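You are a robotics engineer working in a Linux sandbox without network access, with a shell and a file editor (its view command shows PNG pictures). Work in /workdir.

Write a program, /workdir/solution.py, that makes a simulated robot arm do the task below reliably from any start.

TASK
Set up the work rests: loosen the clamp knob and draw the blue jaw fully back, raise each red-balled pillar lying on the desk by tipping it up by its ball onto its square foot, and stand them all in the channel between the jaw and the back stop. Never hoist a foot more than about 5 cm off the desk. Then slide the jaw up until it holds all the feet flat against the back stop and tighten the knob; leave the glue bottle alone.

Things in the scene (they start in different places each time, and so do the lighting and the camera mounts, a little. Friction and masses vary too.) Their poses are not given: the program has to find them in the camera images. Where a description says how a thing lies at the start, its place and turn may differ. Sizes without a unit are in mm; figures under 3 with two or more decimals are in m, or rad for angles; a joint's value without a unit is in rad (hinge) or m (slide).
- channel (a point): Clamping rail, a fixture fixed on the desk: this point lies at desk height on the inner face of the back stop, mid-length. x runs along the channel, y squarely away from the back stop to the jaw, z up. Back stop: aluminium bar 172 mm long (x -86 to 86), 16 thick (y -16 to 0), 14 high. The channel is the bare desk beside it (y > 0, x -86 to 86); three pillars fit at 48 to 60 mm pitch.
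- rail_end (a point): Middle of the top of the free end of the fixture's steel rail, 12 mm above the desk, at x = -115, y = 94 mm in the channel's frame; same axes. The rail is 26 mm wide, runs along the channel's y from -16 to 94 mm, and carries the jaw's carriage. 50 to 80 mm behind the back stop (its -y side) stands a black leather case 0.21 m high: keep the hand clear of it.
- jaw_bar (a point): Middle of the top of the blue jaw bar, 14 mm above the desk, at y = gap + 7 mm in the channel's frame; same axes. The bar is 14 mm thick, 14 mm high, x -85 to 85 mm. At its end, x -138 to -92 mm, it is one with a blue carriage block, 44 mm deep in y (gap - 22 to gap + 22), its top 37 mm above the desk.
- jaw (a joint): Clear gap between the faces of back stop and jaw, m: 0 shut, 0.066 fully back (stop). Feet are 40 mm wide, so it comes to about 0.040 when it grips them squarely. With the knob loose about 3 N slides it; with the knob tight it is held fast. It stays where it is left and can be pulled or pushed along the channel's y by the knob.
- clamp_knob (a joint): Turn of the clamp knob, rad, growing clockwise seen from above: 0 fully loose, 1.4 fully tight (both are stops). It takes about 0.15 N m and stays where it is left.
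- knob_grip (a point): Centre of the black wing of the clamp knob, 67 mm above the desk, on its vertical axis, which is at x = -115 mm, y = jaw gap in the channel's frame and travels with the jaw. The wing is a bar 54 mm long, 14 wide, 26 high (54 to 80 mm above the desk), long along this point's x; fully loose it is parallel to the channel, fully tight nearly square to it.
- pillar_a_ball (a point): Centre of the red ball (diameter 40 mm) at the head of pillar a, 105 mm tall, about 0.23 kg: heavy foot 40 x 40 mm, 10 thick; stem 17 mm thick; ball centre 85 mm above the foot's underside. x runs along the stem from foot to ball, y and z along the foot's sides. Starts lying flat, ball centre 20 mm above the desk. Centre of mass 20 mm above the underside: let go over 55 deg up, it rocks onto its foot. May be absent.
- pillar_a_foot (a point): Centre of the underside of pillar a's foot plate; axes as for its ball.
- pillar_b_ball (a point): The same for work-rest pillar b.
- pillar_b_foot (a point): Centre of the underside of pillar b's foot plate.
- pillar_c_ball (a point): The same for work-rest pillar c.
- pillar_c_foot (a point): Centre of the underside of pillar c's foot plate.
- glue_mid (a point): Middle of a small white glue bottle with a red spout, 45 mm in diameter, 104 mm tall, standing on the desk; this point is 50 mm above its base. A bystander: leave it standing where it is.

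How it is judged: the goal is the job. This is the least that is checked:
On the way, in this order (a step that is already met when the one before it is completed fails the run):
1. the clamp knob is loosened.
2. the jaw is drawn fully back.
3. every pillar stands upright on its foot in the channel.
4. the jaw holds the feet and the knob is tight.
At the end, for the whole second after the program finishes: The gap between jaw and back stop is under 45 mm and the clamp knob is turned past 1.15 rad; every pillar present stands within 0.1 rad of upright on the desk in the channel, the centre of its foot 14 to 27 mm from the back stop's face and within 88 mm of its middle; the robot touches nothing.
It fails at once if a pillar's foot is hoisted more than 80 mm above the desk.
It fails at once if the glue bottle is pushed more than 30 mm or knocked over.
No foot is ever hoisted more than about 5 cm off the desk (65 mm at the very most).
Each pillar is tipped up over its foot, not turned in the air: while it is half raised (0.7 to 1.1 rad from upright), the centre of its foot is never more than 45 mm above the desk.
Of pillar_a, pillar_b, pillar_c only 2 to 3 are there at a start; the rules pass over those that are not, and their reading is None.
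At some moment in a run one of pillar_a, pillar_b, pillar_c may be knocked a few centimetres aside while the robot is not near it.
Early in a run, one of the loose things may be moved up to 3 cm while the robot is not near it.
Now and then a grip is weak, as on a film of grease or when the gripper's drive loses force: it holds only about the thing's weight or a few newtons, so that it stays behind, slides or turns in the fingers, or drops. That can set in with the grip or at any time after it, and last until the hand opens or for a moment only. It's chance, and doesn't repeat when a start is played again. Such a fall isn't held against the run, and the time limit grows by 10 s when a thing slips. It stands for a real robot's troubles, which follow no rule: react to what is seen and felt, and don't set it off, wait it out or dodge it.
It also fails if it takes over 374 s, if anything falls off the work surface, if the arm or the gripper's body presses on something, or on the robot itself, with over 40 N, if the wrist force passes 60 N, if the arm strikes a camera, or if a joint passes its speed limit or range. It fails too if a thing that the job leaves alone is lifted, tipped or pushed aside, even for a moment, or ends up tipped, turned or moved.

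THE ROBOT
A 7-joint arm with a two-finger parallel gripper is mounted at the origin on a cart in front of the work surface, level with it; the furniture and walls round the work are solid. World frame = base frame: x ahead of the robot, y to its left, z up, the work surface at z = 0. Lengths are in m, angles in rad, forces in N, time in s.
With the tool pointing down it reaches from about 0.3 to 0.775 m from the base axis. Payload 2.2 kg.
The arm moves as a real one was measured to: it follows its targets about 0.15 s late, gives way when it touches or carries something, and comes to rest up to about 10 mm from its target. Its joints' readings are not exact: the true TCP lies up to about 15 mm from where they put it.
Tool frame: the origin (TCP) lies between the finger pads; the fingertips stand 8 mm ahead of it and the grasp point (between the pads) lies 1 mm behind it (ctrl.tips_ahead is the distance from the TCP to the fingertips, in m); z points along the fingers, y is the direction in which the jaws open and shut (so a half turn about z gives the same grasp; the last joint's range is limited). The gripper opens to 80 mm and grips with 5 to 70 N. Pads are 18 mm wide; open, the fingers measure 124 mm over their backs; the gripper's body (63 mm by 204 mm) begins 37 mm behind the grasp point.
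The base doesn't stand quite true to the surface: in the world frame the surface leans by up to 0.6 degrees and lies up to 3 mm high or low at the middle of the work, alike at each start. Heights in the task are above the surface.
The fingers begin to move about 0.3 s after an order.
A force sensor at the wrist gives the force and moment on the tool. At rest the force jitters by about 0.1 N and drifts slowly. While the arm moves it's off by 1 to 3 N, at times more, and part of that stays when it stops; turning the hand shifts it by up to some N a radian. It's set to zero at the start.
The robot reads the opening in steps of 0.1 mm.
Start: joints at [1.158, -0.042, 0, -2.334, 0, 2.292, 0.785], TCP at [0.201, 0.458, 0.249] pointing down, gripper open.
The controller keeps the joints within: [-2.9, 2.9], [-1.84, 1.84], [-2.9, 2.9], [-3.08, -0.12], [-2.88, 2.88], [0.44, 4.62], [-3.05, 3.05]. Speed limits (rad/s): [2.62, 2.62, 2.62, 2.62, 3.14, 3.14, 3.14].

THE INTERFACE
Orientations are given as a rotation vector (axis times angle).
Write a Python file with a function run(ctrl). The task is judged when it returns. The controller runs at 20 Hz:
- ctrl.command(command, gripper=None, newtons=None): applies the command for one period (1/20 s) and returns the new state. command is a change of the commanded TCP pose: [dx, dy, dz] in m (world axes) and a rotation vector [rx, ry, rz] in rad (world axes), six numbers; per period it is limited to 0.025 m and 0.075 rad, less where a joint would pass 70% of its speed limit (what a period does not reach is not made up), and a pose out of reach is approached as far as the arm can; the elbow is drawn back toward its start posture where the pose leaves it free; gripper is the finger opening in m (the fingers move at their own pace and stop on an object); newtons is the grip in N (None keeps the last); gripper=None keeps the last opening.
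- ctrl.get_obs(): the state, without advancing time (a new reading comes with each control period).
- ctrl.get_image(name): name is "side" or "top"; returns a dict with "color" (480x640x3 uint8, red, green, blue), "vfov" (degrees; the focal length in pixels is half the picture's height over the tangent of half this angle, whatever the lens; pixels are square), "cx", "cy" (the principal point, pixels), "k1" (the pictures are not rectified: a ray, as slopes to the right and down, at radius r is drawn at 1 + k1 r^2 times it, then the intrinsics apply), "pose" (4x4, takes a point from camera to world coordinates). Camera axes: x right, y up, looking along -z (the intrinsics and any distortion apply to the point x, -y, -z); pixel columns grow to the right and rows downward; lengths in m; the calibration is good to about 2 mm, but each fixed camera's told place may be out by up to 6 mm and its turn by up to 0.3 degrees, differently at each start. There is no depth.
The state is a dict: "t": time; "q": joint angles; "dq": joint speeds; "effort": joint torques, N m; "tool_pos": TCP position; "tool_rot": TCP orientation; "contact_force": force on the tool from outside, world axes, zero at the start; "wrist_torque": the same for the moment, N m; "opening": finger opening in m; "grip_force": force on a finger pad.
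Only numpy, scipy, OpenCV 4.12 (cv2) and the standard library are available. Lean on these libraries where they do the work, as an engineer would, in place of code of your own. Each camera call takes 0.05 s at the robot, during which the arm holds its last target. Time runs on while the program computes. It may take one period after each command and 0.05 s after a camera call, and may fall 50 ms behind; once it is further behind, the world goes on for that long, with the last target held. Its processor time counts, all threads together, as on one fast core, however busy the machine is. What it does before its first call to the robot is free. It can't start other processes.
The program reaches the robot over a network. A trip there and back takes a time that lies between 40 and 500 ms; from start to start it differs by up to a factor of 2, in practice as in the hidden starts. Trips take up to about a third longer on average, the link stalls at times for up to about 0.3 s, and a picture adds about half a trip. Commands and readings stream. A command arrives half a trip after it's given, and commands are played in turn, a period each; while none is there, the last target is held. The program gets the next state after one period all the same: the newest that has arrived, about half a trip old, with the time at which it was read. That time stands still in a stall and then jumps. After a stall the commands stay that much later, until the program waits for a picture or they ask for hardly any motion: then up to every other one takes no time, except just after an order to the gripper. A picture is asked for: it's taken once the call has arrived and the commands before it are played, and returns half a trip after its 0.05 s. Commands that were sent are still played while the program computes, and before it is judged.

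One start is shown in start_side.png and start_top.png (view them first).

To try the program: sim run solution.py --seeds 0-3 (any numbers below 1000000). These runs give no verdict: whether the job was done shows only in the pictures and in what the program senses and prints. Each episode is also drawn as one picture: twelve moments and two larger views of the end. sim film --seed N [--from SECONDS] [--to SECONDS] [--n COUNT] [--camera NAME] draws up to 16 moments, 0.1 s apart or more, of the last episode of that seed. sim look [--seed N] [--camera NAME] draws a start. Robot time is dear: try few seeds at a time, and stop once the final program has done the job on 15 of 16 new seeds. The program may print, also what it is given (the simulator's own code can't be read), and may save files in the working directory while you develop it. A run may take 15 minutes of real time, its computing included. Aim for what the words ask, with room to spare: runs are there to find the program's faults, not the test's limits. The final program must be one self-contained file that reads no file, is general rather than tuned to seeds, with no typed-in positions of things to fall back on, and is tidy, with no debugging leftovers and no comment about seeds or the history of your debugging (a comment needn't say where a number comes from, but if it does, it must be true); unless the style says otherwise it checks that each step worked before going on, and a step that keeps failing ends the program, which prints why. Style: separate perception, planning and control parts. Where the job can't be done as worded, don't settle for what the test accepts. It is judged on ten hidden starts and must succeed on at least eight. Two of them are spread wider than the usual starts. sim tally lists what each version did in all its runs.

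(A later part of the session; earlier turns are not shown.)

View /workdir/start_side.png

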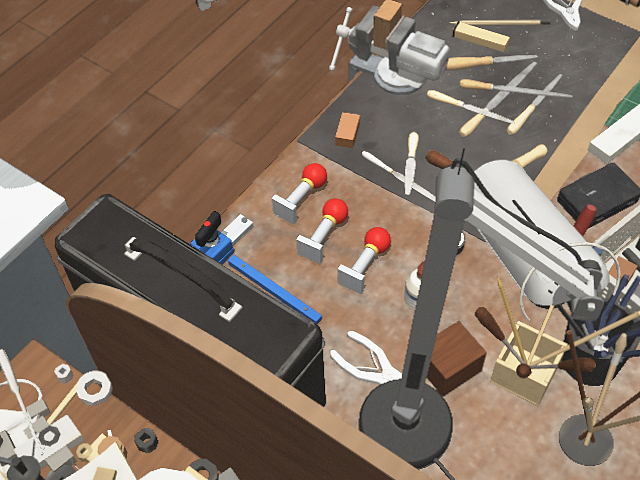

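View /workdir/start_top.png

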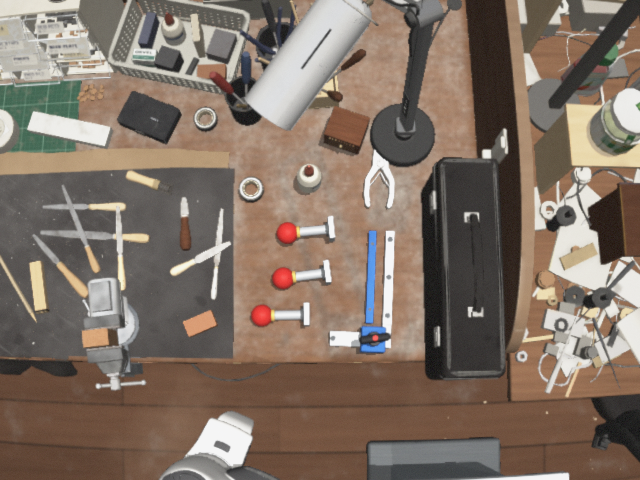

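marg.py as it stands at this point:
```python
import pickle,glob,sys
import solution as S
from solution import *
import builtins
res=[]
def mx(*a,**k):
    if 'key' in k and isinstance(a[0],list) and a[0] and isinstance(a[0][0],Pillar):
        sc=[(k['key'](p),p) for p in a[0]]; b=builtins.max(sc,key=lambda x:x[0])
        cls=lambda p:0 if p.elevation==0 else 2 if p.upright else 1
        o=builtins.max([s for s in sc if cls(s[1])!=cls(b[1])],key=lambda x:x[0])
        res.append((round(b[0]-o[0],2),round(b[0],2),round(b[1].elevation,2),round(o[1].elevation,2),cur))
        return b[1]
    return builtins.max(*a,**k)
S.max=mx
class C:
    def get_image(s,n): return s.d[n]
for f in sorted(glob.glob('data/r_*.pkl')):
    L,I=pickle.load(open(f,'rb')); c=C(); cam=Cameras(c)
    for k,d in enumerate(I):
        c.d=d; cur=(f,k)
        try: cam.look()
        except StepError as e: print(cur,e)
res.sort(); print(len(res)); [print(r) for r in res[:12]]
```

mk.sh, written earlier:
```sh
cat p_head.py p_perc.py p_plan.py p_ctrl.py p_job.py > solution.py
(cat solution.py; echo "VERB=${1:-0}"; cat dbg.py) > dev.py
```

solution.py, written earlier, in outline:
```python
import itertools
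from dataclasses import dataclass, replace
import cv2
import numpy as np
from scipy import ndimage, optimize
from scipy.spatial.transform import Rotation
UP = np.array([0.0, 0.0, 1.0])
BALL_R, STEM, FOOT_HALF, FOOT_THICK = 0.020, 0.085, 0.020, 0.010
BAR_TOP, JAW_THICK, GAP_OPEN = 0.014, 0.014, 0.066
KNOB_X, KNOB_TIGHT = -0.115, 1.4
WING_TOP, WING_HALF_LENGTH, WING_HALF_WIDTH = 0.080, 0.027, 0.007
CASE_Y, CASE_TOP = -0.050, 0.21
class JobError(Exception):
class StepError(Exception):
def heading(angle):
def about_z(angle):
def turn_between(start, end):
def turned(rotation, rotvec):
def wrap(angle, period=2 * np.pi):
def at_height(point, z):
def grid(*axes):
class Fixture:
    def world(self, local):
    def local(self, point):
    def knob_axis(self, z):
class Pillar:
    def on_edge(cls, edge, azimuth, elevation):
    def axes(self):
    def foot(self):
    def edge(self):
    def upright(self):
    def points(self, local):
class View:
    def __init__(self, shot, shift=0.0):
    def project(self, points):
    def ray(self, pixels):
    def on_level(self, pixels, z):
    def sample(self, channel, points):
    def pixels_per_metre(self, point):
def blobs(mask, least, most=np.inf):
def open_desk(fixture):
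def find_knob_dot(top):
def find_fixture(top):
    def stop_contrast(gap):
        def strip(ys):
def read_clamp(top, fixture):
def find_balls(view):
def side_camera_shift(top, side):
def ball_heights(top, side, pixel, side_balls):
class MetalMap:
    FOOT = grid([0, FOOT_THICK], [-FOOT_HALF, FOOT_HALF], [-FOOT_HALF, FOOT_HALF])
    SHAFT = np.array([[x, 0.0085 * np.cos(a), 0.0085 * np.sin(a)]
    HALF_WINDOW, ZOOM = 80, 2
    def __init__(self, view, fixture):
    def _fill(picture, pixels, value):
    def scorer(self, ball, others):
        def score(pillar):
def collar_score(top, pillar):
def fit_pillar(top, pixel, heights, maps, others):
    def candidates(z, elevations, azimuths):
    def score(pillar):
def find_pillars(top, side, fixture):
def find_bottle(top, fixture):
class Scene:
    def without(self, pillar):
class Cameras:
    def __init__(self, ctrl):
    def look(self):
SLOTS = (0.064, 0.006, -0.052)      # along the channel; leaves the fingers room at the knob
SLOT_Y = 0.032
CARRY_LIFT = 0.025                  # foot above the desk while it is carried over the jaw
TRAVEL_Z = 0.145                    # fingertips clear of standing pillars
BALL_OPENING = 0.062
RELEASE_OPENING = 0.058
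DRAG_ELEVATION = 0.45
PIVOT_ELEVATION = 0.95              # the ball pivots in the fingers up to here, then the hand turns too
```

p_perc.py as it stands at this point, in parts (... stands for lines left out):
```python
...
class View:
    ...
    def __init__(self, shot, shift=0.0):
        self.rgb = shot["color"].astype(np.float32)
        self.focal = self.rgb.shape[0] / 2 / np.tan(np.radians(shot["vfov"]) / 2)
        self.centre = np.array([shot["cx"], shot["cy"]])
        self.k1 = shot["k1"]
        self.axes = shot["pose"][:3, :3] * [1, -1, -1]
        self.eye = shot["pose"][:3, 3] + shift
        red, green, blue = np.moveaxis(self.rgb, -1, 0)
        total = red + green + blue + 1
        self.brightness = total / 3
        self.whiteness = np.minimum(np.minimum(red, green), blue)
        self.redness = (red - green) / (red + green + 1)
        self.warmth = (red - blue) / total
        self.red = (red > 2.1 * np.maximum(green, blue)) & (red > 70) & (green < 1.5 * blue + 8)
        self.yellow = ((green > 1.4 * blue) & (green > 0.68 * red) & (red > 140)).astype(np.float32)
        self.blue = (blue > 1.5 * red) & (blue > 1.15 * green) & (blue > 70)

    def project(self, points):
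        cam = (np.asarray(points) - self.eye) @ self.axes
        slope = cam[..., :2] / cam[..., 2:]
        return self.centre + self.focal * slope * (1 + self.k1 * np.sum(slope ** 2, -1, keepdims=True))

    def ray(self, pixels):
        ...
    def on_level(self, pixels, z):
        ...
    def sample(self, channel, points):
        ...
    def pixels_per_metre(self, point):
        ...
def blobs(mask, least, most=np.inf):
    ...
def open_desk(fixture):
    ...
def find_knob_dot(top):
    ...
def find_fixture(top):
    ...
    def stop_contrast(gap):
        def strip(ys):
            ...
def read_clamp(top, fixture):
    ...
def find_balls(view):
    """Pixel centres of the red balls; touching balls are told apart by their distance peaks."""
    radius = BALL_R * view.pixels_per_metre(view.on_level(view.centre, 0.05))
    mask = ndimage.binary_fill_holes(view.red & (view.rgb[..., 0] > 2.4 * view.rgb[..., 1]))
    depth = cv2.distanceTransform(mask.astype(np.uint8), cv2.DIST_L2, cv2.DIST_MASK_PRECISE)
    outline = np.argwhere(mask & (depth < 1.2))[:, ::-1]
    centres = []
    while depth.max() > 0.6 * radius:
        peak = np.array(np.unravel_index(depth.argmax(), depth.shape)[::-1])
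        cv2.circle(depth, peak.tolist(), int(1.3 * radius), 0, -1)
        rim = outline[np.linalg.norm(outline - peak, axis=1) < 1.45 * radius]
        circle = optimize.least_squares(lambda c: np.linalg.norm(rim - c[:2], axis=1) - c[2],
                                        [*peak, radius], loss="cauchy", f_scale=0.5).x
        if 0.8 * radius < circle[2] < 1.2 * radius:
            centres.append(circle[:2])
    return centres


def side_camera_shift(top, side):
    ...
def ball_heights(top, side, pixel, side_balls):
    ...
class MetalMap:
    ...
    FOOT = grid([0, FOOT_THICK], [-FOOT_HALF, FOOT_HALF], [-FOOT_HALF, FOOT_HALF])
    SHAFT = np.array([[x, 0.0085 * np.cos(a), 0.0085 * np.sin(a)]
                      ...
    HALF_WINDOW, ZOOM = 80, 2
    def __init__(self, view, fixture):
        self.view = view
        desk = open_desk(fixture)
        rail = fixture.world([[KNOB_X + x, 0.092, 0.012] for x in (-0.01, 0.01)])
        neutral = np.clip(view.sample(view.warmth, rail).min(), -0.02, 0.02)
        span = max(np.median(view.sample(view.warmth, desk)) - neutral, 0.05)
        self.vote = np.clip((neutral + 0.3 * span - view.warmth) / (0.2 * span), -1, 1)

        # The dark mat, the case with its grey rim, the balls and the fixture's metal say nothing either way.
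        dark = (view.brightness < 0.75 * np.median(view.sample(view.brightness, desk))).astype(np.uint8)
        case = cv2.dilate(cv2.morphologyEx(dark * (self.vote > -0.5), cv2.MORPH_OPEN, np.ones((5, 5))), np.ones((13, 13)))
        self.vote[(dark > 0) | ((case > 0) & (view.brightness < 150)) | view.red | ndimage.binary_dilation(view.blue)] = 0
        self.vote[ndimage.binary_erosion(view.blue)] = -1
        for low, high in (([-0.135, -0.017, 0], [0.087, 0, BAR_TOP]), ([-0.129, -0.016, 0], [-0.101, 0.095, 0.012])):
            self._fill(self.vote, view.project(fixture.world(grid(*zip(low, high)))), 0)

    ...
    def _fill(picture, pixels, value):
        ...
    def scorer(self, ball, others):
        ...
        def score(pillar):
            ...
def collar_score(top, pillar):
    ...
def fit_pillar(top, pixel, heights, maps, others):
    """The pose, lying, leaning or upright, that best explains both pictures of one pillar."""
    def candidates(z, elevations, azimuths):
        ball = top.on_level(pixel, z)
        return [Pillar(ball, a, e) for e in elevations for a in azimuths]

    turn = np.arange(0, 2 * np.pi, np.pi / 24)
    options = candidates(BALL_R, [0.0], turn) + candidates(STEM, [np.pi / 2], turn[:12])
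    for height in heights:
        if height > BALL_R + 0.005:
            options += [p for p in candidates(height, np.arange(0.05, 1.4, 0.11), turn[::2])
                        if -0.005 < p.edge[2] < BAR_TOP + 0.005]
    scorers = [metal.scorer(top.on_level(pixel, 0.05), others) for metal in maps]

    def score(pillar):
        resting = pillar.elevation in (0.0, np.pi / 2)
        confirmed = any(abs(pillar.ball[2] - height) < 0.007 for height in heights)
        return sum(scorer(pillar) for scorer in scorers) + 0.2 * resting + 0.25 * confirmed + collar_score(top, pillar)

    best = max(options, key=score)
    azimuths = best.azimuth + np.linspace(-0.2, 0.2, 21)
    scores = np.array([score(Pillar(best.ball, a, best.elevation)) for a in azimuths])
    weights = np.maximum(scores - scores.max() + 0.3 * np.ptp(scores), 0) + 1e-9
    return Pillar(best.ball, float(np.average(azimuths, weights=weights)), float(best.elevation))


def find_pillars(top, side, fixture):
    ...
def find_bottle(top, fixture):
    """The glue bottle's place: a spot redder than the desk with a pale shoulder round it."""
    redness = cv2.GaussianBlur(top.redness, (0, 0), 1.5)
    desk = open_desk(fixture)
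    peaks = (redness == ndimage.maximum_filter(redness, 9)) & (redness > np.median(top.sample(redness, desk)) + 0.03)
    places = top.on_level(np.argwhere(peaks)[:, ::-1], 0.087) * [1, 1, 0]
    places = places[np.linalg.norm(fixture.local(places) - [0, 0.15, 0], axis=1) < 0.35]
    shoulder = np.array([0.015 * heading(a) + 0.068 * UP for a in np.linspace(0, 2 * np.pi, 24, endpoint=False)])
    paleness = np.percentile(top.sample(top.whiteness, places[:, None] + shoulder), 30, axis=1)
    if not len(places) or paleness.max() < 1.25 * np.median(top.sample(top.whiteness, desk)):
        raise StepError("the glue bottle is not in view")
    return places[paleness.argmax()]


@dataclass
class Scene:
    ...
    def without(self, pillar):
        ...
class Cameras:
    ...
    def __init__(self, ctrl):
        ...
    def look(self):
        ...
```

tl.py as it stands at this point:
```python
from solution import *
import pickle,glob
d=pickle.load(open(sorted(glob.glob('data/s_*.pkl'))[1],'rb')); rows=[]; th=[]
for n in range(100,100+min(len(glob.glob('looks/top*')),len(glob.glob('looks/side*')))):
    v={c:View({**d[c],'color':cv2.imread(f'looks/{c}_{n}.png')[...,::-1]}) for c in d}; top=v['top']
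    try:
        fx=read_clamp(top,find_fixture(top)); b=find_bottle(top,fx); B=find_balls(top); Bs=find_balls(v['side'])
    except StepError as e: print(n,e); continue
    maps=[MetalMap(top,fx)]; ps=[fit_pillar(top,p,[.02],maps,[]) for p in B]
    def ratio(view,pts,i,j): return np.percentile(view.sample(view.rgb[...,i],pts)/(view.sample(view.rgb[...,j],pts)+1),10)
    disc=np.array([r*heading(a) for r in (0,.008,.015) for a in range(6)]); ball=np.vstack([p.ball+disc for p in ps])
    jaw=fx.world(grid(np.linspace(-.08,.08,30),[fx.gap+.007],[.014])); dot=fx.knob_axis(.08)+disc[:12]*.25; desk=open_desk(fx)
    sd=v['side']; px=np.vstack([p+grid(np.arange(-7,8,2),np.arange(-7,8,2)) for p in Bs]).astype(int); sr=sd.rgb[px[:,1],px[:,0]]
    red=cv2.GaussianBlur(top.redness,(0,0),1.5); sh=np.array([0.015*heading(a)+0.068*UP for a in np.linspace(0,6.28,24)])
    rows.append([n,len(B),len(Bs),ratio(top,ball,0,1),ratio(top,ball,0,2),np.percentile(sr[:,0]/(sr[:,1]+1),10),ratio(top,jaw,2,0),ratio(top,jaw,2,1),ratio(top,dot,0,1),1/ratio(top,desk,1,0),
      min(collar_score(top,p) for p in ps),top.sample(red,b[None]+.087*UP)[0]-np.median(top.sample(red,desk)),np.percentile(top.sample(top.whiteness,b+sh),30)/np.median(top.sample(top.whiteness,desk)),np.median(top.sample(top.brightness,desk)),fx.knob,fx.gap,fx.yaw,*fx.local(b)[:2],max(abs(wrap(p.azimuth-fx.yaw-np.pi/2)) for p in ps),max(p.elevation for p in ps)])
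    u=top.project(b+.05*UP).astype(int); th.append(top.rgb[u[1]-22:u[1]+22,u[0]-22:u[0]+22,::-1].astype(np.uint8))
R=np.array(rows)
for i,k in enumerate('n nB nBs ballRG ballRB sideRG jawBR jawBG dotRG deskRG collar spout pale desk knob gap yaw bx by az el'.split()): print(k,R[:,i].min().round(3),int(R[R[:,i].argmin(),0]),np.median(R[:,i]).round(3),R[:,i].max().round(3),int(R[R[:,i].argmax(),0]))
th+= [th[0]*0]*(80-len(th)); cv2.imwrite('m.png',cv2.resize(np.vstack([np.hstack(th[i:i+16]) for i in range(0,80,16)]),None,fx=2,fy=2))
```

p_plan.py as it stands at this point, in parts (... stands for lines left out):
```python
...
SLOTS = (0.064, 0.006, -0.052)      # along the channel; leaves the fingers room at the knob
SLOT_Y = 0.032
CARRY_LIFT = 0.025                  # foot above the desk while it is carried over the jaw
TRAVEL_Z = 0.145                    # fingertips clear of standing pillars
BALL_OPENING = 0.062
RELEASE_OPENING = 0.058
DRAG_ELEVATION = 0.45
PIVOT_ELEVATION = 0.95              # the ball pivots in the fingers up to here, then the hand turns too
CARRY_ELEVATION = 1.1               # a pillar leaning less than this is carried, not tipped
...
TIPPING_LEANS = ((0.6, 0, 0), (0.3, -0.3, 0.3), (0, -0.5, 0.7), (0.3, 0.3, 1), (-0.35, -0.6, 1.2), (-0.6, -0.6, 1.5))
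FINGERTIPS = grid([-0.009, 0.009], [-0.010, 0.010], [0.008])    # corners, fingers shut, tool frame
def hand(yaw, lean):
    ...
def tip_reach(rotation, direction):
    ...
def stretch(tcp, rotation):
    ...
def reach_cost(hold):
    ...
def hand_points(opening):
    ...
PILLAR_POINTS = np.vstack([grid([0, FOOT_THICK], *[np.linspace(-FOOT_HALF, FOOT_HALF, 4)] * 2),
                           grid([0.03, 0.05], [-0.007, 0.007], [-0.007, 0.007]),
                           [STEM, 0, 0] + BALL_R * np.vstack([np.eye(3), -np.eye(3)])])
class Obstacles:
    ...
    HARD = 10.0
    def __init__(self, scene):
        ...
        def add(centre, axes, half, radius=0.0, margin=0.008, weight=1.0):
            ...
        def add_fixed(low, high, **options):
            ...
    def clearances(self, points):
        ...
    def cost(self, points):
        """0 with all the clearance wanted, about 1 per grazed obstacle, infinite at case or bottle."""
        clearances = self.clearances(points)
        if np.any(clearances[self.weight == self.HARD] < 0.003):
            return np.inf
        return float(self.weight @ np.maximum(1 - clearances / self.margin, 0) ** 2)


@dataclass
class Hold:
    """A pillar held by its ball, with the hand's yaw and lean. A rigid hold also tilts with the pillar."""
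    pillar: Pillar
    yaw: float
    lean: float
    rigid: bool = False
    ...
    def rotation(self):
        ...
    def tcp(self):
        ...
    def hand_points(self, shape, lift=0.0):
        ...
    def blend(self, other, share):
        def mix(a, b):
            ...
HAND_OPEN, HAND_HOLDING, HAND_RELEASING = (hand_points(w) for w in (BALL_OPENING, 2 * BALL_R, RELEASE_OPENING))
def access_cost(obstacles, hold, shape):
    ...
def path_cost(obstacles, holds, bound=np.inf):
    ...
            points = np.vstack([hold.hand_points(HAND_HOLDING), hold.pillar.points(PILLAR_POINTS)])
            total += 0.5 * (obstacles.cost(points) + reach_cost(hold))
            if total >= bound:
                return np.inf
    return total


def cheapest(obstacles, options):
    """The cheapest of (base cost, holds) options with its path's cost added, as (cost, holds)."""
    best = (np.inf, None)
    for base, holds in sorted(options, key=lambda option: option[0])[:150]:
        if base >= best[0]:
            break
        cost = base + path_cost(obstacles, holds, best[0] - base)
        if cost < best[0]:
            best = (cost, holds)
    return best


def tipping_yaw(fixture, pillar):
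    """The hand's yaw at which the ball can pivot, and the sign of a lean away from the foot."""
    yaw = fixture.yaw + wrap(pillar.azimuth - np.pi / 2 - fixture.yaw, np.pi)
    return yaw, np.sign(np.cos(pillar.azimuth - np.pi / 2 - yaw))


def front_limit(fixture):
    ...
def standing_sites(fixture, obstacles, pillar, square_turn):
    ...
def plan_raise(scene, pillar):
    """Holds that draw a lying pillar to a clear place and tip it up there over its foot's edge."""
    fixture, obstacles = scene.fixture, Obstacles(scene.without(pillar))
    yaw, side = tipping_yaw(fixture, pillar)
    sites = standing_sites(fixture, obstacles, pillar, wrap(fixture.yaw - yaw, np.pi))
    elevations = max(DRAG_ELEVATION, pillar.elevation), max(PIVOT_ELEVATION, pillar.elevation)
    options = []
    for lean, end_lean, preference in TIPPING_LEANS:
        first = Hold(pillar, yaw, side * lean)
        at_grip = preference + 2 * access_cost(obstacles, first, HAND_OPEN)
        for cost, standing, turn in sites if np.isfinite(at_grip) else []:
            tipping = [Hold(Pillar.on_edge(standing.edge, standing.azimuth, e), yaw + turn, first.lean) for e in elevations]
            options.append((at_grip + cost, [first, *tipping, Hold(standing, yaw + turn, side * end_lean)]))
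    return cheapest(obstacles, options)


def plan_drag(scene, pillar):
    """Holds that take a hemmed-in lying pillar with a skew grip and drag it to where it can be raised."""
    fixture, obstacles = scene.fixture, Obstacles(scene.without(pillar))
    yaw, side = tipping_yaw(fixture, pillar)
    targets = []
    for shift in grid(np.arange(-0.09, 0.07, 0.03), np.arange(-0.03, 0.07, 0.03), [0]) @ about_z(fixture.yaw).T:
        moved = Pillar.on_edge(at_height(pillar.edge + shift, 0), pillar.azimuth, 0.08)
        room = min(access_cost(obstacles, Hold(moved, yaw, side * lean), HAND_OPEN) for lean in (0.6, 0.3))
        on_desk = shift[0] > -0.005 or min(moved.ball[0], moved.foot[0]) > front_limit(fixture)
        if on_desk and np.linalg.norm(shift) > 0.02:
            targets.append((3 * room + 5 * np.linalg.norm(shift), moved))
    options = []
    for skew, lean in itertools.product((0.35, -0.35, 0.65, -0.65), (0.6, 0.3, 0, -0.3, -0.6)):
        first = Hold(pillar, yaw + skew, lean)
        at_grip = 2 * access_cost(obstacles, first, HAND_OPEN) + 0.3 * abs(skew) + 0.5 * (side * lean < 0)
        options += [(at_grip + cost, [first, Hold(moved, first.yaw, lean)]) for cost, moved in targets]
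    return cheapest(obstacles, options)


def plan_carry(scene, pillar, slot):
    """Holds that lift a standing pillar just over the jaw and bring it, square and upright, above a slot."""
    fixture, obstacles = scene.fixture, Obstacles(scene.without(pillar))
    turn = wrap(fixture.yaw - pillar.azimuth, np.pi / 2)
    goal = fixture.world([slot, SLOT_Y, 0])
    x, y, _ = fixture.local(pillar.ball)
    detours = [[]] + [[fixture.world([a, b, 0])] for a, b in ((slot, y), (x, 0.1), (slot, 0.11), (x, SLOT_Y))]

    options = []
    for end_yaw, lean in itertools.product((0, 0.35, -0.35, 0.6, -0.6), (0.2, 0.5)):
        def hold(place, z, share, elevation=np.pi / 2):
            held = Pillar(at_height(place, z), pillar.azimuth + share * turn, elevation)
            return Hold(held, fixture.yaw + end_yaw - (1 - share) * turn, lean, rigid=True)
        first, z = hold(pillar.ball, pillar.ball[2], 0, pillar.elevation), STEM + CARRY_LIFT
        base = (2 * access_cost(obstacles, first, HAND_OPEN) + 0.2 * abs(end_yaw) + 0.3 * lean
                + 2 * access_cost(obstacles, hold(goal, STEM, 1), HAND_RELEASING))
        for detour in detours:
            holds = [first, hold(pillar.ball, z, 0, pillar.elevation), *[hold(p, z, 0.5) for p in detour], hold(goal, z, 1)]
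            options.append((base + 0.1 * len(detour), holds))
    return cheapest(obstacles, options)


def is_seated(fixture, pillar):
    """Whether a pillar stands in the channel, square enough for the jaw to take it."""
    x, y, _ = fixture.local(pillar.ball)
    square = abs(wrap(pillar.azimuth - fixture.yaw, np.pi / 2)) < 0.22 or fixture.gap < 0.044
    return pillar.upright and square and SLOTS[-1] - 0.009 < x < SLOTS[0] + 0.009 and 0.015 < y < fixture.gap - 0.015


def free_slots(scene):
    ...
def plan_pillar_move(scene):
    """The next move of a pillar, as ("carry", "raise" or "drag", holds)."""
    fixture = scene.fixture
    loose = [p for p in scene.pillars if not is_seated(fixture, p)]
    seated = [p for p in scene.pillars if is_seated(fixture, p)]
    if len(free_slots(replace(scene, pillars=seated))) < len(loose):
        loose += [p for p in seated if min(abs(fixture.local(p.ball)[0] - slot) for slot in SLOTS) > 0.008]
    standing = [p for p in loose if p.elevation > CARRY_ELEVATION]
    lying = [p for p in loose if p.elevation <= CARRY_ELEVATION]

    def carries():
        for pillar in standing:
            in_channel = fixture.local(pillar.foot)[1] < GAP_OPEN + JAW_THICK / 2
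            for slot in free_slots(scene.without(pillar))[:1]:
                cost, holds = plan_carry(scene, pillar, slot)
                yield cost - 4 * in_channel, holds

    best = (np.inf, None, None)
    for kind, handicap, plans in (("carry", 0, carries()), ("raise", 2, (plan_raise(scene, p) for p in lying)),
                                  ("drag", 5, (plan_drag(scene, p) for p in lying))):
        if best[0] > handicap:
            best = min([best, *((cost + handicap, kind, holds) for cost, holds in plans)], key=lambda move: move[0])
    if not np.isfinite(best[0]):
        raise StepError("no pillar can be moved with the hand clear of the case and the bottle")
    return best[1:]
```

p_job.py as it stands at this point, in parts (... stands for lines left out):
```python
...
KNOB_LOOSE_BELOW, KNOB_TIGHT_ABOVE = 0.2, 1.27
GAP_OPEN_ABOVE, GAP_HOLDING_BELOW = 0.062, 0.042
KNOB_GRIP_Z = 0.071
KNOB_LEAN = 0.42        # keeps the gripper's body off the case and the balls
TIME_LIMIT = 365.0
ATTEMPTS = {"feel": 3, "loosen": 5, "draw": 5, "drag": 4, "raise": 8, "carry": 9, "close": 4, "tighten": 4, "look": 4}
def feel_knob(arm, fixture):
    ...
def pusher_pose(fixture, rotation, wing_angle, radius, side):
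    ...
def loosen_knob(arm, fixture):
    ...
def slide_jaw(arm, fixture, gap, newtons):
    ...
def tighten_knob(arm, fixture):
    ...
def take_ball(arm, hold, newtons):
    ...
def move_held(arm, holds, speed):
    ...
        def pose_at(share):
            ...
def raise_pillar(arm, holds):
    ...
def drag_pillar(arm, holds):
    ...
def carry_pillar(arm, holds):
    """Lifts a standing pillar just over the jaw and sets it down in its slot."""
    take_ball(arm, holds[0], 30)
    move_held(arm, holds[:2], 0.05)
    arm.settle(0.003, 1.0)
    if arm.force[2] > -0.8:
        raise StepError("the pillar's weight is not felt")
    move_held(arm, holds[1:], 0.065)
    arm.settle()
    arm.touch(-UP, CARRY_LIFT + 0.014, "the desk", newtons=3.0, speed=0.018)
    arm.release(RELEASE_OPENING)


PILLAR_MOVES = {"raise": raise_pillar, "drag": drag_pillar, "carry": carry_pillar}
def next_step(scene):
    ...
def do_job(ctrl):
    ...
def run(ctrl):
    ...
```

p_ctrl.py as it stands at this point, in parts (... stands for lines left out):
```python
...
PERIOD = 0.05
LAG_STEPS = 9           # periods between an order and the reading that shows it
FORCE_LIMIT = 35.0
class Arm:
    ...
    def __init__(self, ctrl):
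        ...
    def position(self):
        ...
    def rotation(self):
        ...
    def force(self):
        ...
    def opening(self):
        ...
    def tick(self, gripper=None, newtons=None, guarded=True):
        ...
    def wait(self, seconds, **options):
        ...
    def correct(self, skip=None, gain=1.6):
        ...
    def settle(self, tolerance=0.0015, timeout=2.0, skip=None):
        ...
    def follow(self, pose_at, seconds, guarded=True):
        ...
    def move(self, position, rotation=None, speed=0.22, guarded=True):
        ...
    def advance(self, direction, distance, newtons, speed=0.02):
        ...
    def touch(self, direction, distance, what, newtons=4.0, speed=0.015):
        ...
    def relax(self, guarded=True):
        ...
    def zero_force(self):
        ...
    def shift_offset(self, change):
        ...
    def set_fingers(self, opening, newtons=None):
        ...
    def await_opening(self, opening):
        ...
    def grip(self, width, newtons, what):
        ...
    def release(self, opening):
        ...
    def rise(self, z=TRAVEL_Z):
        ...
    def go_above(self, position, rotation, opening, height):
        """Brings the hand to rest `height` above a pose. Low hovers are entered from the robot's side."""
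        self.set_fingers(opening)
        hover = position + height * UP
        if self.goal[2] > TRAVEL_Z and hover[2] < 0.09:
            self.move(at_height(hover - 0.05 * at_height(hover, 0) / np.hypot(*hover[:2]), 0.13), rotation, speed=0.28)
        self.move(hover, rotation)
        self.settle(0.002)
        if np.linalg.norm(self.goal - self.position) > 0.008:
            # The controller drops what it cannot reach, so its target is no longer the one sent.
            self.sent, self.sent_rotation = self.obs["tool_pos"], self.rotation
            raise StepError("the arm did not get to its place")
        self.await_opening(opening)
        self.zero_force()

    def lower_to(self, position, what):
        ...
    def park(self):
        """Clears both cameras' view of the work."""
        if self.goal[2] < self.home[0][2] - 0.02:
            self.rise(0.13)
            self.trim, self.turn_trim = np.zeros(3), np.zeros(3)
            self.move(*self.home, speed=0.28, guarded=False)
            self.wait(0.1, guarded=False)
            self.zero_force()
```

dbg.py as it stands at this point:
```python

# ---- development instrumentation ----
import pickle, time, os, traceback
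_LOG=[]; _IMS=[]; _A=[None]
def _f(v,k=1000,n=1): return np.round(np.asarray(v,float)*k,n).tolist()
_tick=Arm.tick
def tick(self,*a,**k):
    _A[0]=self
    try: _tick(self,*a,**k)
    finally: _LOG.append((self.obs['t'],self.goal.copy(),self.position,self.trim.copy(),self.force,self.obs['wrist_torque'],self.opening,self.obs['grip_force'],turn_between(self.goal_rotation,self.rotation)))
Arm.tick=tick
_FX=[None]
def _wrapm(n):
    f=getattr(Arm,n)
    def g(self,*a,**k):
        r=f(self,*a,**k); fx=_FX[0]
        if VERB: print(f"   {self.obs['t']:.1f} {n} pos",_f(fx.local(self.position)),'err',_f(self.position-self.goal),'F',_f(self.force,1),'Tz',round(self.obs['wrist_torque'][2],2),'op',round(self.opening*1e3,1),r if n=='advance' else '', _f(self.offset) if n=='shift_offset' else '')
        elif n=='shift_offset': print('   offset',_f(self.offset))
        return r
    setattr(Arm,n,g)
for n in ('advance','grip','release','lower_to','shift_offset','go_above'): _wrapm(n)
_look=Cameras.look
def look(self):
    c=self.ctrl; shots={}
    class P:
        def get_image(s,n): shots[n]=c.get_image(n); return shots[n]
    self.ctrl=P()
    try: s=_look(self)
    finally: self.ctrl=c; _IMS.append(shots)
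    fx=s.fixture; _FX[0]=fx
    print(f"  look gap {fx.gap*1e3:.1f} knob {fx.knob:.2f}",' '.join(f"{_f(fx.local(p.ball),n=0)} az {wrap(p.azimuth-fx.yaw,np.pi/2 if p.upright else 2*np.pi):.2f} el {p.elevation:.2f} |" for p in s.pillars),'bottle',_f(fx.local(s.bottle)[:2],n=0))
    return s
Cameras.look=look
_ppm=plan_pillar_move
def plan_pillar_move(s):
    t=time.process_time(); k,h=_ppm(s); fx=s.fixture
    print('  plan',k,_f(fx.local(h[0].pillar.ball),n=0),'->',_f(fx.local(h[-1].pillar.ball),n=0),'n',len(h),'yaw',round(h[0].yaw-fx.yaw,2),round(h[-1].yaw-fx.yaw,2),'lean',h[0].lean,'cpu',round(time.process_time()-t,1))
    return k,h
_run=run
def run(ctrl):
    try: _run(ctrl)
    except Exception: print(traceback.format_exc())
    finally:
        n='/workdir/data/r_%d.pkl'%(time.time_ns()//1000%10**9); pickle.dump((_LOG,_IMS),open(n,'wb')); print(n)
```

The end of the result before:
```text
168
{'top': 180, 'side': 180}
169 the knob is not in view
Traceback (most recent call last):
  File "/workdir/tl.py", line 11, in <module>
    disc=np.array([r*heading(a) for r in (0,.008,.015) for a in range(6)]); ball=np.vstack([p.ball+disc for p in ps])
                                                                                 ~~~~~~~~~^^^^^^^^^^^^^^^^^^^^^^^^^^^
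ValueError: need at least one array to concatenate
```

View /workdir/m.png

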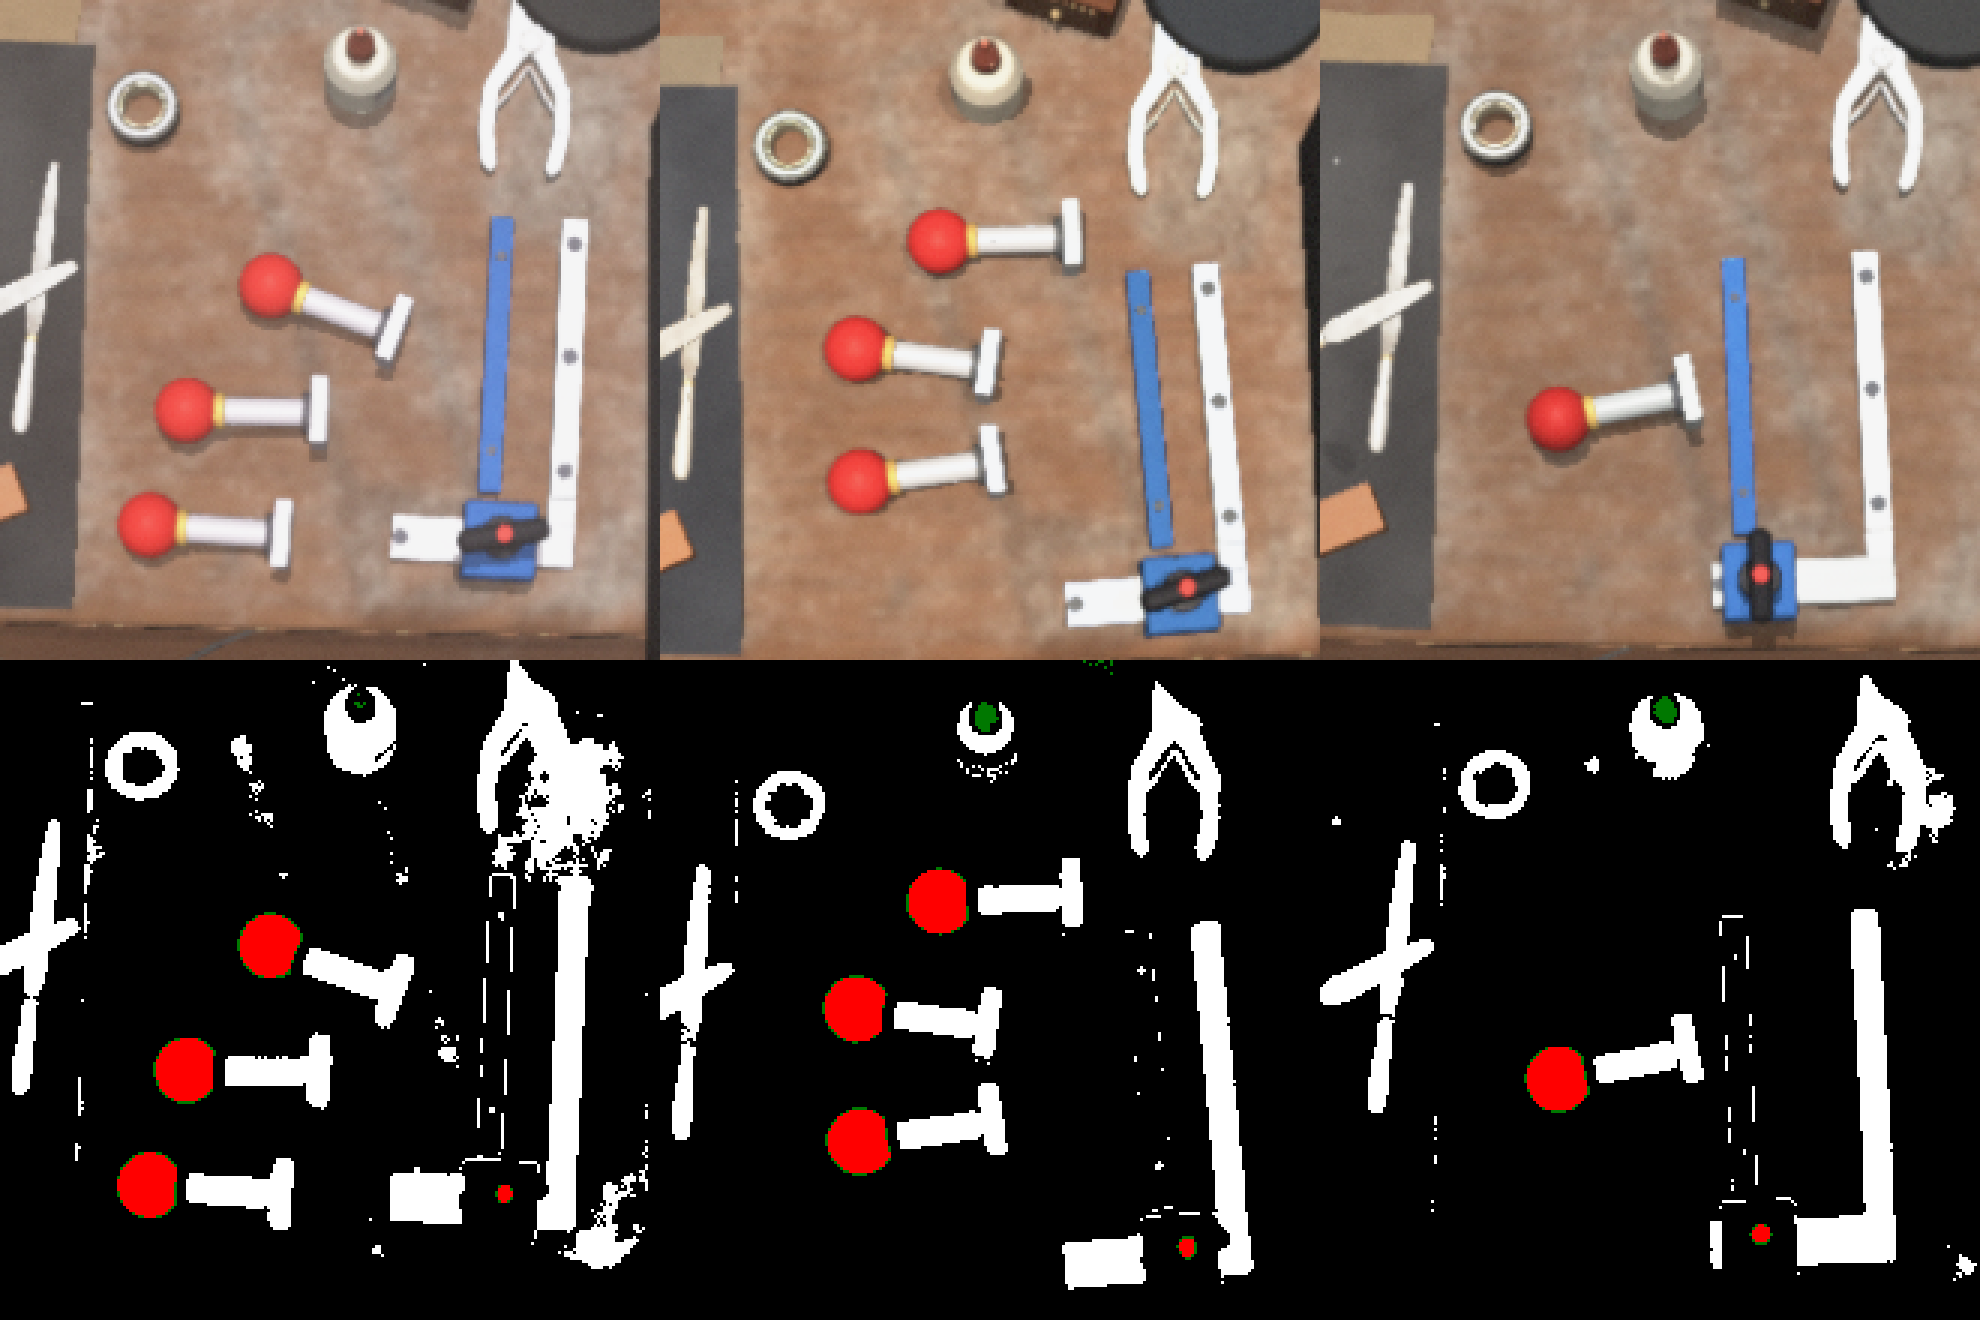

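```bash
cd /workdir; python3 - <<'E'
import cv2,numpy as np,glob
st=[]
for f in sorted(glob.glob('looks/top*')):
    im=cv2.imread(f)[...,::-1].astype(float); c=im[190:350,230:330].reshape(-1,3); d=c[:,0]-c[:,1]; ball=np.median(c[np.argsort(-d)[:500]],0)
    st.append((ball[0]/ball[1],f,ball,np.percentile(im.reshape(-1,3),[1,50,99.5],axis=0).round().tolist()))
st.sort(key=lambda s:s[0])
sel=st[:5]+st[40:41]+st[-2:]
for s in sel: print(s)
cv2.imwrite('m.png',np.vstack([np.hstack([cv2.resize(cv2.imread(s[1])[140:380,210:450],None,fx=2,fy=2) for s in sel[i:i+4]]) for i in (0,4)]))
E
```

View /workdir/m.png

```text
(np.float64(2.7125), 'looks/top_177.png', array([217.,  80.,  71.]), [[39.0, 36.0, 30.0], [120.0, 98.0, 86.0], [245.0, 244.0, 242.0]])
(np.float64(2.892857142857143), 'looks/top_169.png', array([243.,  84.,  75.]), [[39.0, 34.0, 28.0], [117.0, 104.0, 93.0], [244.0, 245.0, 246.0]])
(np.float64(3.044776119402985), 'looks/top_158.png', array([204.,  67.,  61.]), [[43.0, 37.0, 32.0], [121.0, 101.0, 91.0], [243.0, 242.0, 241.0]])
(np.float64(3.0657894736842106), 'looks/top_122.png', array([233. ,  76. ,  68.5]), [[52.0, 44.0, 37.0], [121.0, 102.0, 89.0], [246.0, 245.0, 244.0]])
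(np.float64(3.066666666666667), 'looks/top_138.png', array([230.,  75.,  69.]), [[56.0, 46.0, 40.0], [125.0, 105.0, 93.0], [244.0, 243.0, 241.0]])
(np.float64(3.4927536231884058), 'looks/top_164.png', array([241.,  69.,  65.]), [[41.0, 39.0, 36.0], [123.0, 101.0, 90.0], [244.0, 241.0, 237.0]])
(np.float64(3.7580645161290325), 'looks/top_145.png', array([233.,  62.,  59.]), [[33.0, 31.0, 27.0], [115.0, 98.0, 90.0], [245.0, 245.0, 246.0]])
(np.float64(3.807017543859649), 'looks/top_149.png', array([217.,  57.,  54.]), [[35.0, 34.0, 29.0], [118.0, 100.0, 89.0], [245.0, 245.0, 244.0]])
```

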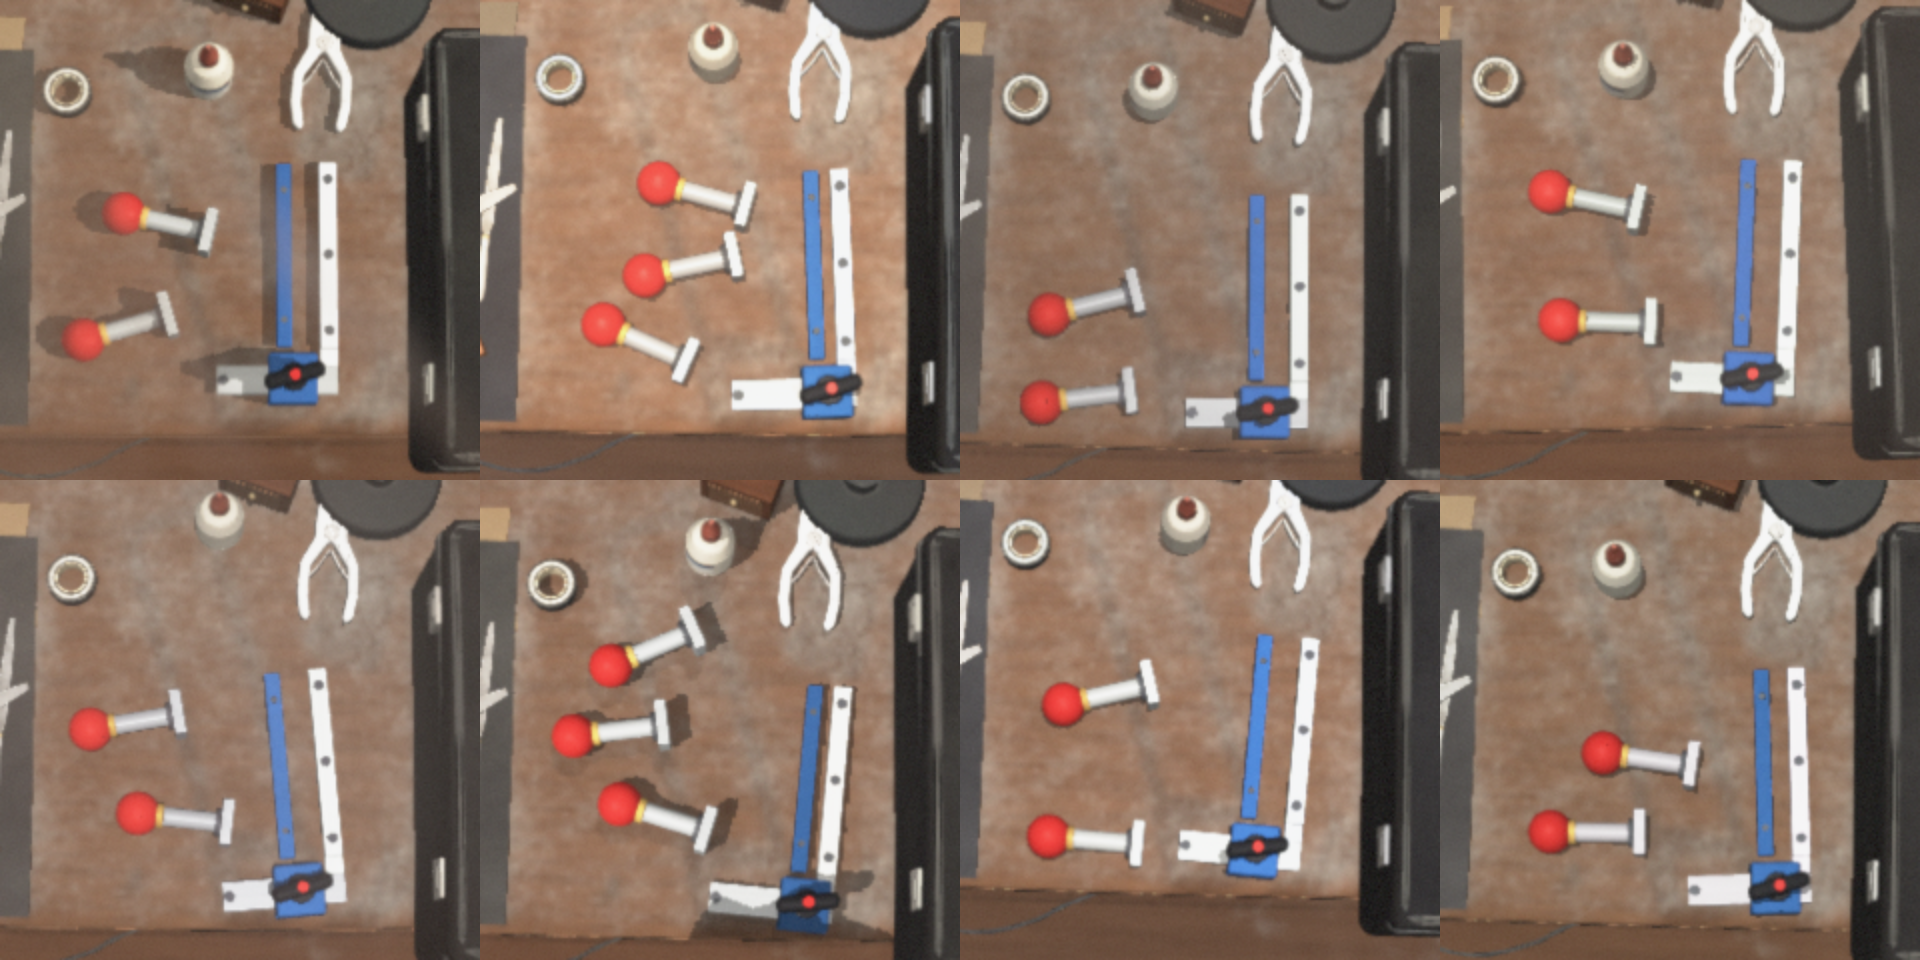

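```bash
cd /workdir; python3 - <<'E'
def sub(s,a,b):
    assert a in s,a
    return s.replace(a,b)
def cut(s,a,b,new):
    i=s.index(a); j=s.index(b,i); return s[:i]+new+s[j:]
s=open('p_perc.py').read()
s=cut(s,"        self.red =","    def project",'''        # Differences between channels hold up in haze, which washes out their ratios.
        self.red = (red - green > 65) & (red > 1.6 * green) & (green - blue < 0.3 * (red - green))
        self.yellow = ((green - blue > 50) & (green - blue > 1.2 * (red - green))).astype(np.float32)
        self.blue = (blue - red > 40) & (blue - green > 15)

''')
s=sub(s,"view.red & (view.rgb[..., 0] > 2.4 * view.rgb[..., 1])","view.red")
open('p_perc.py','w').write(s)
E
sh mk.sh 0; python3 - <<'E'
s=open('tl.py').read()
s=s.replace("view.sample(view.rgb[...,i],pts)/(view.sample(view.rgb[...,j],pts)+1)","view.sample(view.rgb[...,i],pts)-view.sample(view.rgb[...,j],pts)").replace("1/ratio(top,desk,1,0)","-ratio(top,desk,1,0)").replace("sr[:,0]/(sr[:,1]+1)","sr[:,0]-sr[:,1]")
s+="print(np.bincount(R[:,1].astype(int)),np.bincount(R[:,2].astype(int)))\n"
open('tl.py','w').write(s)
E
rm m.png; python3 tl.py; python3 marg.py | head -8
```

View /workdir/m.png

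```text
n 100.0 100 139.5 179.0 179
nB 2.0 100 2.0 3.0 101
nBs 2.0 100 2.0 3.0 102
ballRG 96.472 106 137.919 159.412 118
ballRB 99.268 106 144.472 164.899 134
sideRG 71.7 175 138.65 165.4 177
jawBR 44.016 138 90.303 131.828 155
jawBG 29.529 151 55.934 72.29 128
dotRG 115.186 106 151.461 168.577 164
deskRG 28.151 151 38.42 96.354 164
collar 0.15 100 0.15 0.15 100
spout 0.075 134 0.149 0.169 132
pale 1.387 174 1.848 2.56 132
desk 87.546 106 120.839 143.022 155
knob 1.288 107 1.343 1.411 153
gap 0.006 162 0.019 0.031 159
yaw -0.15 139 -0.028 0.091 126
bx 0.135 167 0.181 0.218 138
by 0.031 142 0.133 0.188 161
az 0.04 101 0.255 0.618 153
el 0.0 100 0.0 0.0 100
[ 0  0 43 37] [ 0  0 43 37]
('data/r_489684553.pkl', 3) only 1 of 2 pillars are in view
('data/r_489684553.pkl', 4) only 1 of 2 pillars are in view
('data/r_489684553.pkl', 5) only 1 of 2 pillars are in view
('data/r_489684553.pkl', 6) only 1 of 2 pillars are in view
('data/r_489684553.pkl', 7) only 1 of 2 pillars are in view
708
(np.float64(0.02), np.float64(0.47), 1.57, np.float64(1.37), ('data/r_439378734.pkl', 6))
(np.float64(0.02), np.float64(0.47), 1.57, np.float64(1.37), ('data/r_439378734.pkl', 6))
```

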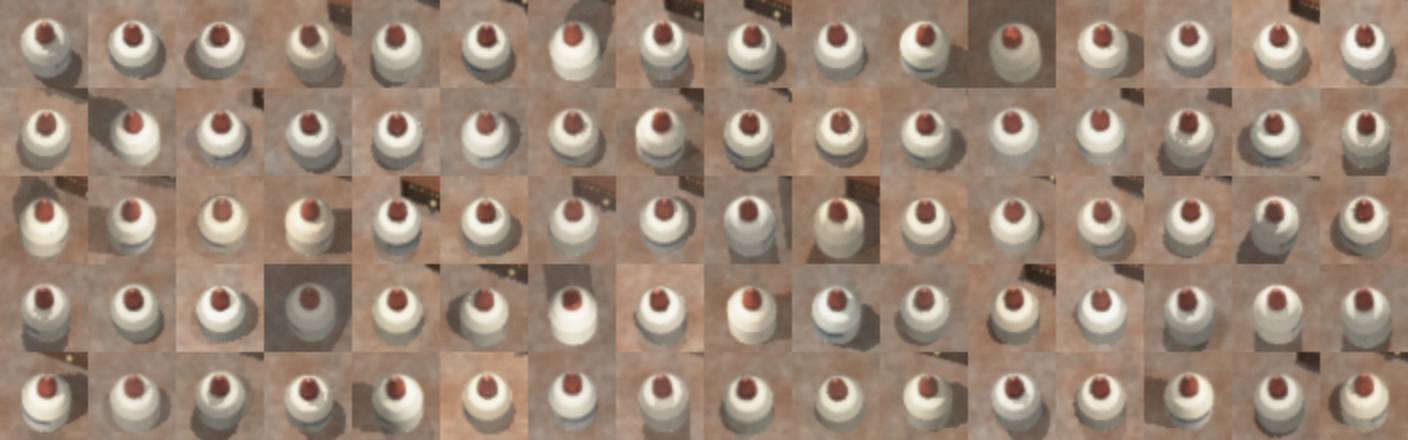

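```bash
cd /workdir; python3 - <<'E'
def sub(s,a,b):
    assert a in s,a
    return s.replace(a,b)
def cut(s,a,b,new):
    i=s.index(a); j=s.index(b,i); return s[:i]+new+s[j:]
s=open('p_perc.py').read()
s=sub(s,"red - green > 65","red - green > 55"); s=sub(s,"(blue - red > 40) & (blue - green > 15)","(blue - red > 32) & (blue - green > 14)")
s=cut(s,"    paleness = np.percentile","@dataclass",'''    paleness = np.percentile(top.sample(top.whiteness, places[:, None] + shoulder), 30, axis=1)
    contrast = paleness - top.sample(top.whiteness, places + 0.087 * UP)
    if not len(places) or contrast.max() < 25:
        raise StepError("the glue bottle is not in view")
    return places[contrast.argmax()]


''')
s=sub(s,"    desk = open_desk(fixture)\n    peaks = (redness == ndimage.maximum_filter(redness, 9)) & (redness > np.median(top.sample(redness, desk)) + 0.03)",
"    desk = np.median(top.sample(redness, open_desk(fixture)))\n    peaks = (redness == ndimage.maximum_filter(redness, 9)) & (redness > desk + 0.03)")
s=sub(s,"    scorers = [metal","        if STEM + 0.008 < height < STEM + BAR_TOP + 0.005:      # standing on a bar\n            options += candidates(height, [np.pi / 2], turn[:12])\n    scorers = [metal")
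open('p_perc.py','w').write(s)

s=open('p_plan.py').read()
s=cut(s,"def cheapest","def tipping_yaw",'''def cheapest(obstacles, options, let_go=True):
    """The cheapest of (base cost, holds) options, as (cost, holds). The cost of the path is added,
    and with `let_go` that of opening the hand at its end."""
    best = (np.inf, None)
    for cost, holds in sorted(options, key=lambda option: option[0])[:150]:
        if cost >= best[0]:
            break
        if let_go:
            cost += 2 * access_cost(obstacles, holds[-1], HAND_OPEN)
        cost += path_cost(obstacles, holds, best[0] - cost)
        if cost < best[0]:
            best = (cost, holds)
    return best


''')
s=sub(s,"""holds))
    return cheapest(obstacles, options)


def is_seated""","""holds))
    return cheapest(obstacles, options, let_go=False)


def is_seated""")
s=sub(s,"    return pillar.upright and square and SLOTS[-1] - 0.009 < x < SLOTS[0] + 0.009 and 0.015 < y < fixture.gap - 0.015",
"    inside = SLOTS[-1] - 0.009 < x < SLOTS[0] + 0.009 and 0.015 < y < fixture.gap - 0.015\n    return pillar.upright and z < STEM + 0.005 and square and inside")
s=sub(s,"    x, y, _ = fixture.local(pillar.ball)\n    square","    x, y, z = fixture.local(pillar.ball)\n    square")
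s=sub(s,'("raise", 2,','("raise", 5,'); s=sub(s,'("drag", 5,','("drag", 8,')
s=sub(s,"    best = (np.inf, None, None)\n","    # A later kind of move is only chosen if the earlier ones would be a tight squeeze.\n    best = (np.inf, None, None)\n")
s=sub(s,"((slot, y), (x, 0.1), (slot, 0.11), (x, SLOT_Y))]","((slot, y), (x, 0.1), (slot, 0.11), (x, SLOT_Y), (-0.04, 0.11))]")
open('p_plan.py','w').write(s)

s=open('p_job.py').read()
s=sub(s,"""    arm.settle(0.003, 1.0)
    if arm.force""","""    arm.wait(0.7)
    if arm.force""")
open('p_job.py','w').write(s)
s=open('p_ctrl.py').read()
s=sub(s,"""rotation, speed=0.28)
        self.move(hover, rotation)
""","""rotation, speed=0.22)
            self.move(hover, speed=0.11)
        else:
            self.move(hover, rotation)
""")
s=sub(s,"self.move(*self.home, speed=0.28,","self.move(*self.home, speed=0.24,")
open('p_ctrl.py','w').write(s)
s=open('dbg.py').read()
s=s.replace("turn_between(self.goal_rotation,self.rotation)))","turn_between(self.goal_rotation,self.rotation),self.obs['q'],self.obs['dq']))")
open('dbg.py','w').write(s)
E
sh mk.sh 0; python3 - <<'E'
from solution import *
import pickle,glob
L,I=pickle.load(open('data/r_566494102.pkl','rb'))
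class C:
    def get_image(s,n): return s.d[n]
c=C(); cam=Cameras(c); c.d=I[0]; cam.look(); c.d=I[6]; s=cam.look(); fx=s.fixture
p=[p for p in s.pillars if p.upright and not is_seated(fx,p)][0]; cost,h=plan_carry(s,p,.006); ob=Obstacles(s.without(p))
print(cost,path_cost(ob,h),access_cost(ob,h[0],HAND_OPEN),len(h))
for a,b in zip(h,h[1:]):
    for u in (.3,.6,1): x=a.blend(b,u); print((ob.clearances(x.pillar.points(PILLAR_POINTS))*1e3).round())
L,I=pickle.load(open('data/r_439378734.pkl','rb')); cam=Cameras(c); c.d=I[0]; cam.look(); c.d=I[5]; s=cam.look(); print([(s.fixture.local(p.ball).round(3),p.elevation) for p in s.pillars])
# bottle contrast: best and runner-up
d=pickle.load(open(sorted(glob.glob('data/s_*.pkl'))[1],'rb')); R=[]
import inspect,solution
src=inspect.getsource(find_bottle).replace("return places[contrast.argmax()]","return np.sort(contrast)[-2:]"); exec(src)
for n in range(100,180):
    top=View({**d['top'],'color':cv2.imread(f'looks/top_{n}.png')[...,::-1]}); R.append(find_bottle(top,find_fixture(top)))
R=np.array(R); print('best min',np.sort(R[:,1])[:4],'runner-up max',np.sort(R[:,0])[-4:])
E
python3 tl.py | tail -8; python3 marg.py | sed -n 6,12p
```

```text
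2.9090802172472237 0.0 0.0 3
[ 97.  18.  61.  53.  60. 147. 170. 182.  88.  91.  72. 104.  60.  46.]
[ 97.  18.  61.  53.  57. 147. 170. 182.  88.  91.  72. 104.  60.  46.]
[ 98.  21.  62.  53.  55. 147. 170. 182.  90.  91.  73. 104.  60.  46.]
[ 72.  11.  63.  54.  54. 121. 170. 182.  68.  63.  47. 130.  80.  68.]
[ 47.  11.  73.  62.  59.  96. 167. 179.  46.  40.  31. 157. 104.  93.]
[ 16.  18.  89.  78.  75.  62. 170. 182.  23.  26.  20. 193. 138. 128.]
[(array([-0.062,  0.071,  0.099]), 1.5707963267948966), (array([-0.018,  0.179,  0.02 ]), 0.0), (array([0.107, 0.162, 0.02 ]), 0.0)]
best min [49.556458 60.839447 68.08026  71.89894 ] runner-up max [40.31008  42.788338 45.417847 52.580338]
knob 1.286 107 1.343 1.409 153
gap 0.006 115 0.018 0.032 159
yaw -0.151 139 -0.027 0.094 126
bx 0.135 167 0.181 0.218 138
by 0.031 142 0.132 0.187 161
az 0.038 101 0.254 0.616 153
el 0.0 100 0.0 0.0 100
[ 0  0 43 37] [ 0  0 43 37]
708
(np.float64(0.16), np.float64(0.43), 1.57, np.float64(0.71), ('data/r_566494102.pkl', 8))
(np.float64(0.16), np.float64(0.43), 1.57, np.float64(0.71), ('data/r_566494102.pkl', 9))
(np.float64(0.17), np.float64(0.67), 1.57, np.float64(0.71), ('data/r_566494102.pkl', 11))
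(np.float64(0.18), np.float64(0.43), 1.57, np.float64(0.93), ('data/r_566494102.pkl', 8))
(np.float64(0.18), np.float64(0.43), 1.57, np.float64(0.93), ('data/r_566494102.pkl', 9))
(np.float64(0.18), np.float64(0.68), 1.57, np.float64(0.71), ('data/r_566494102.pkl', 10))
```

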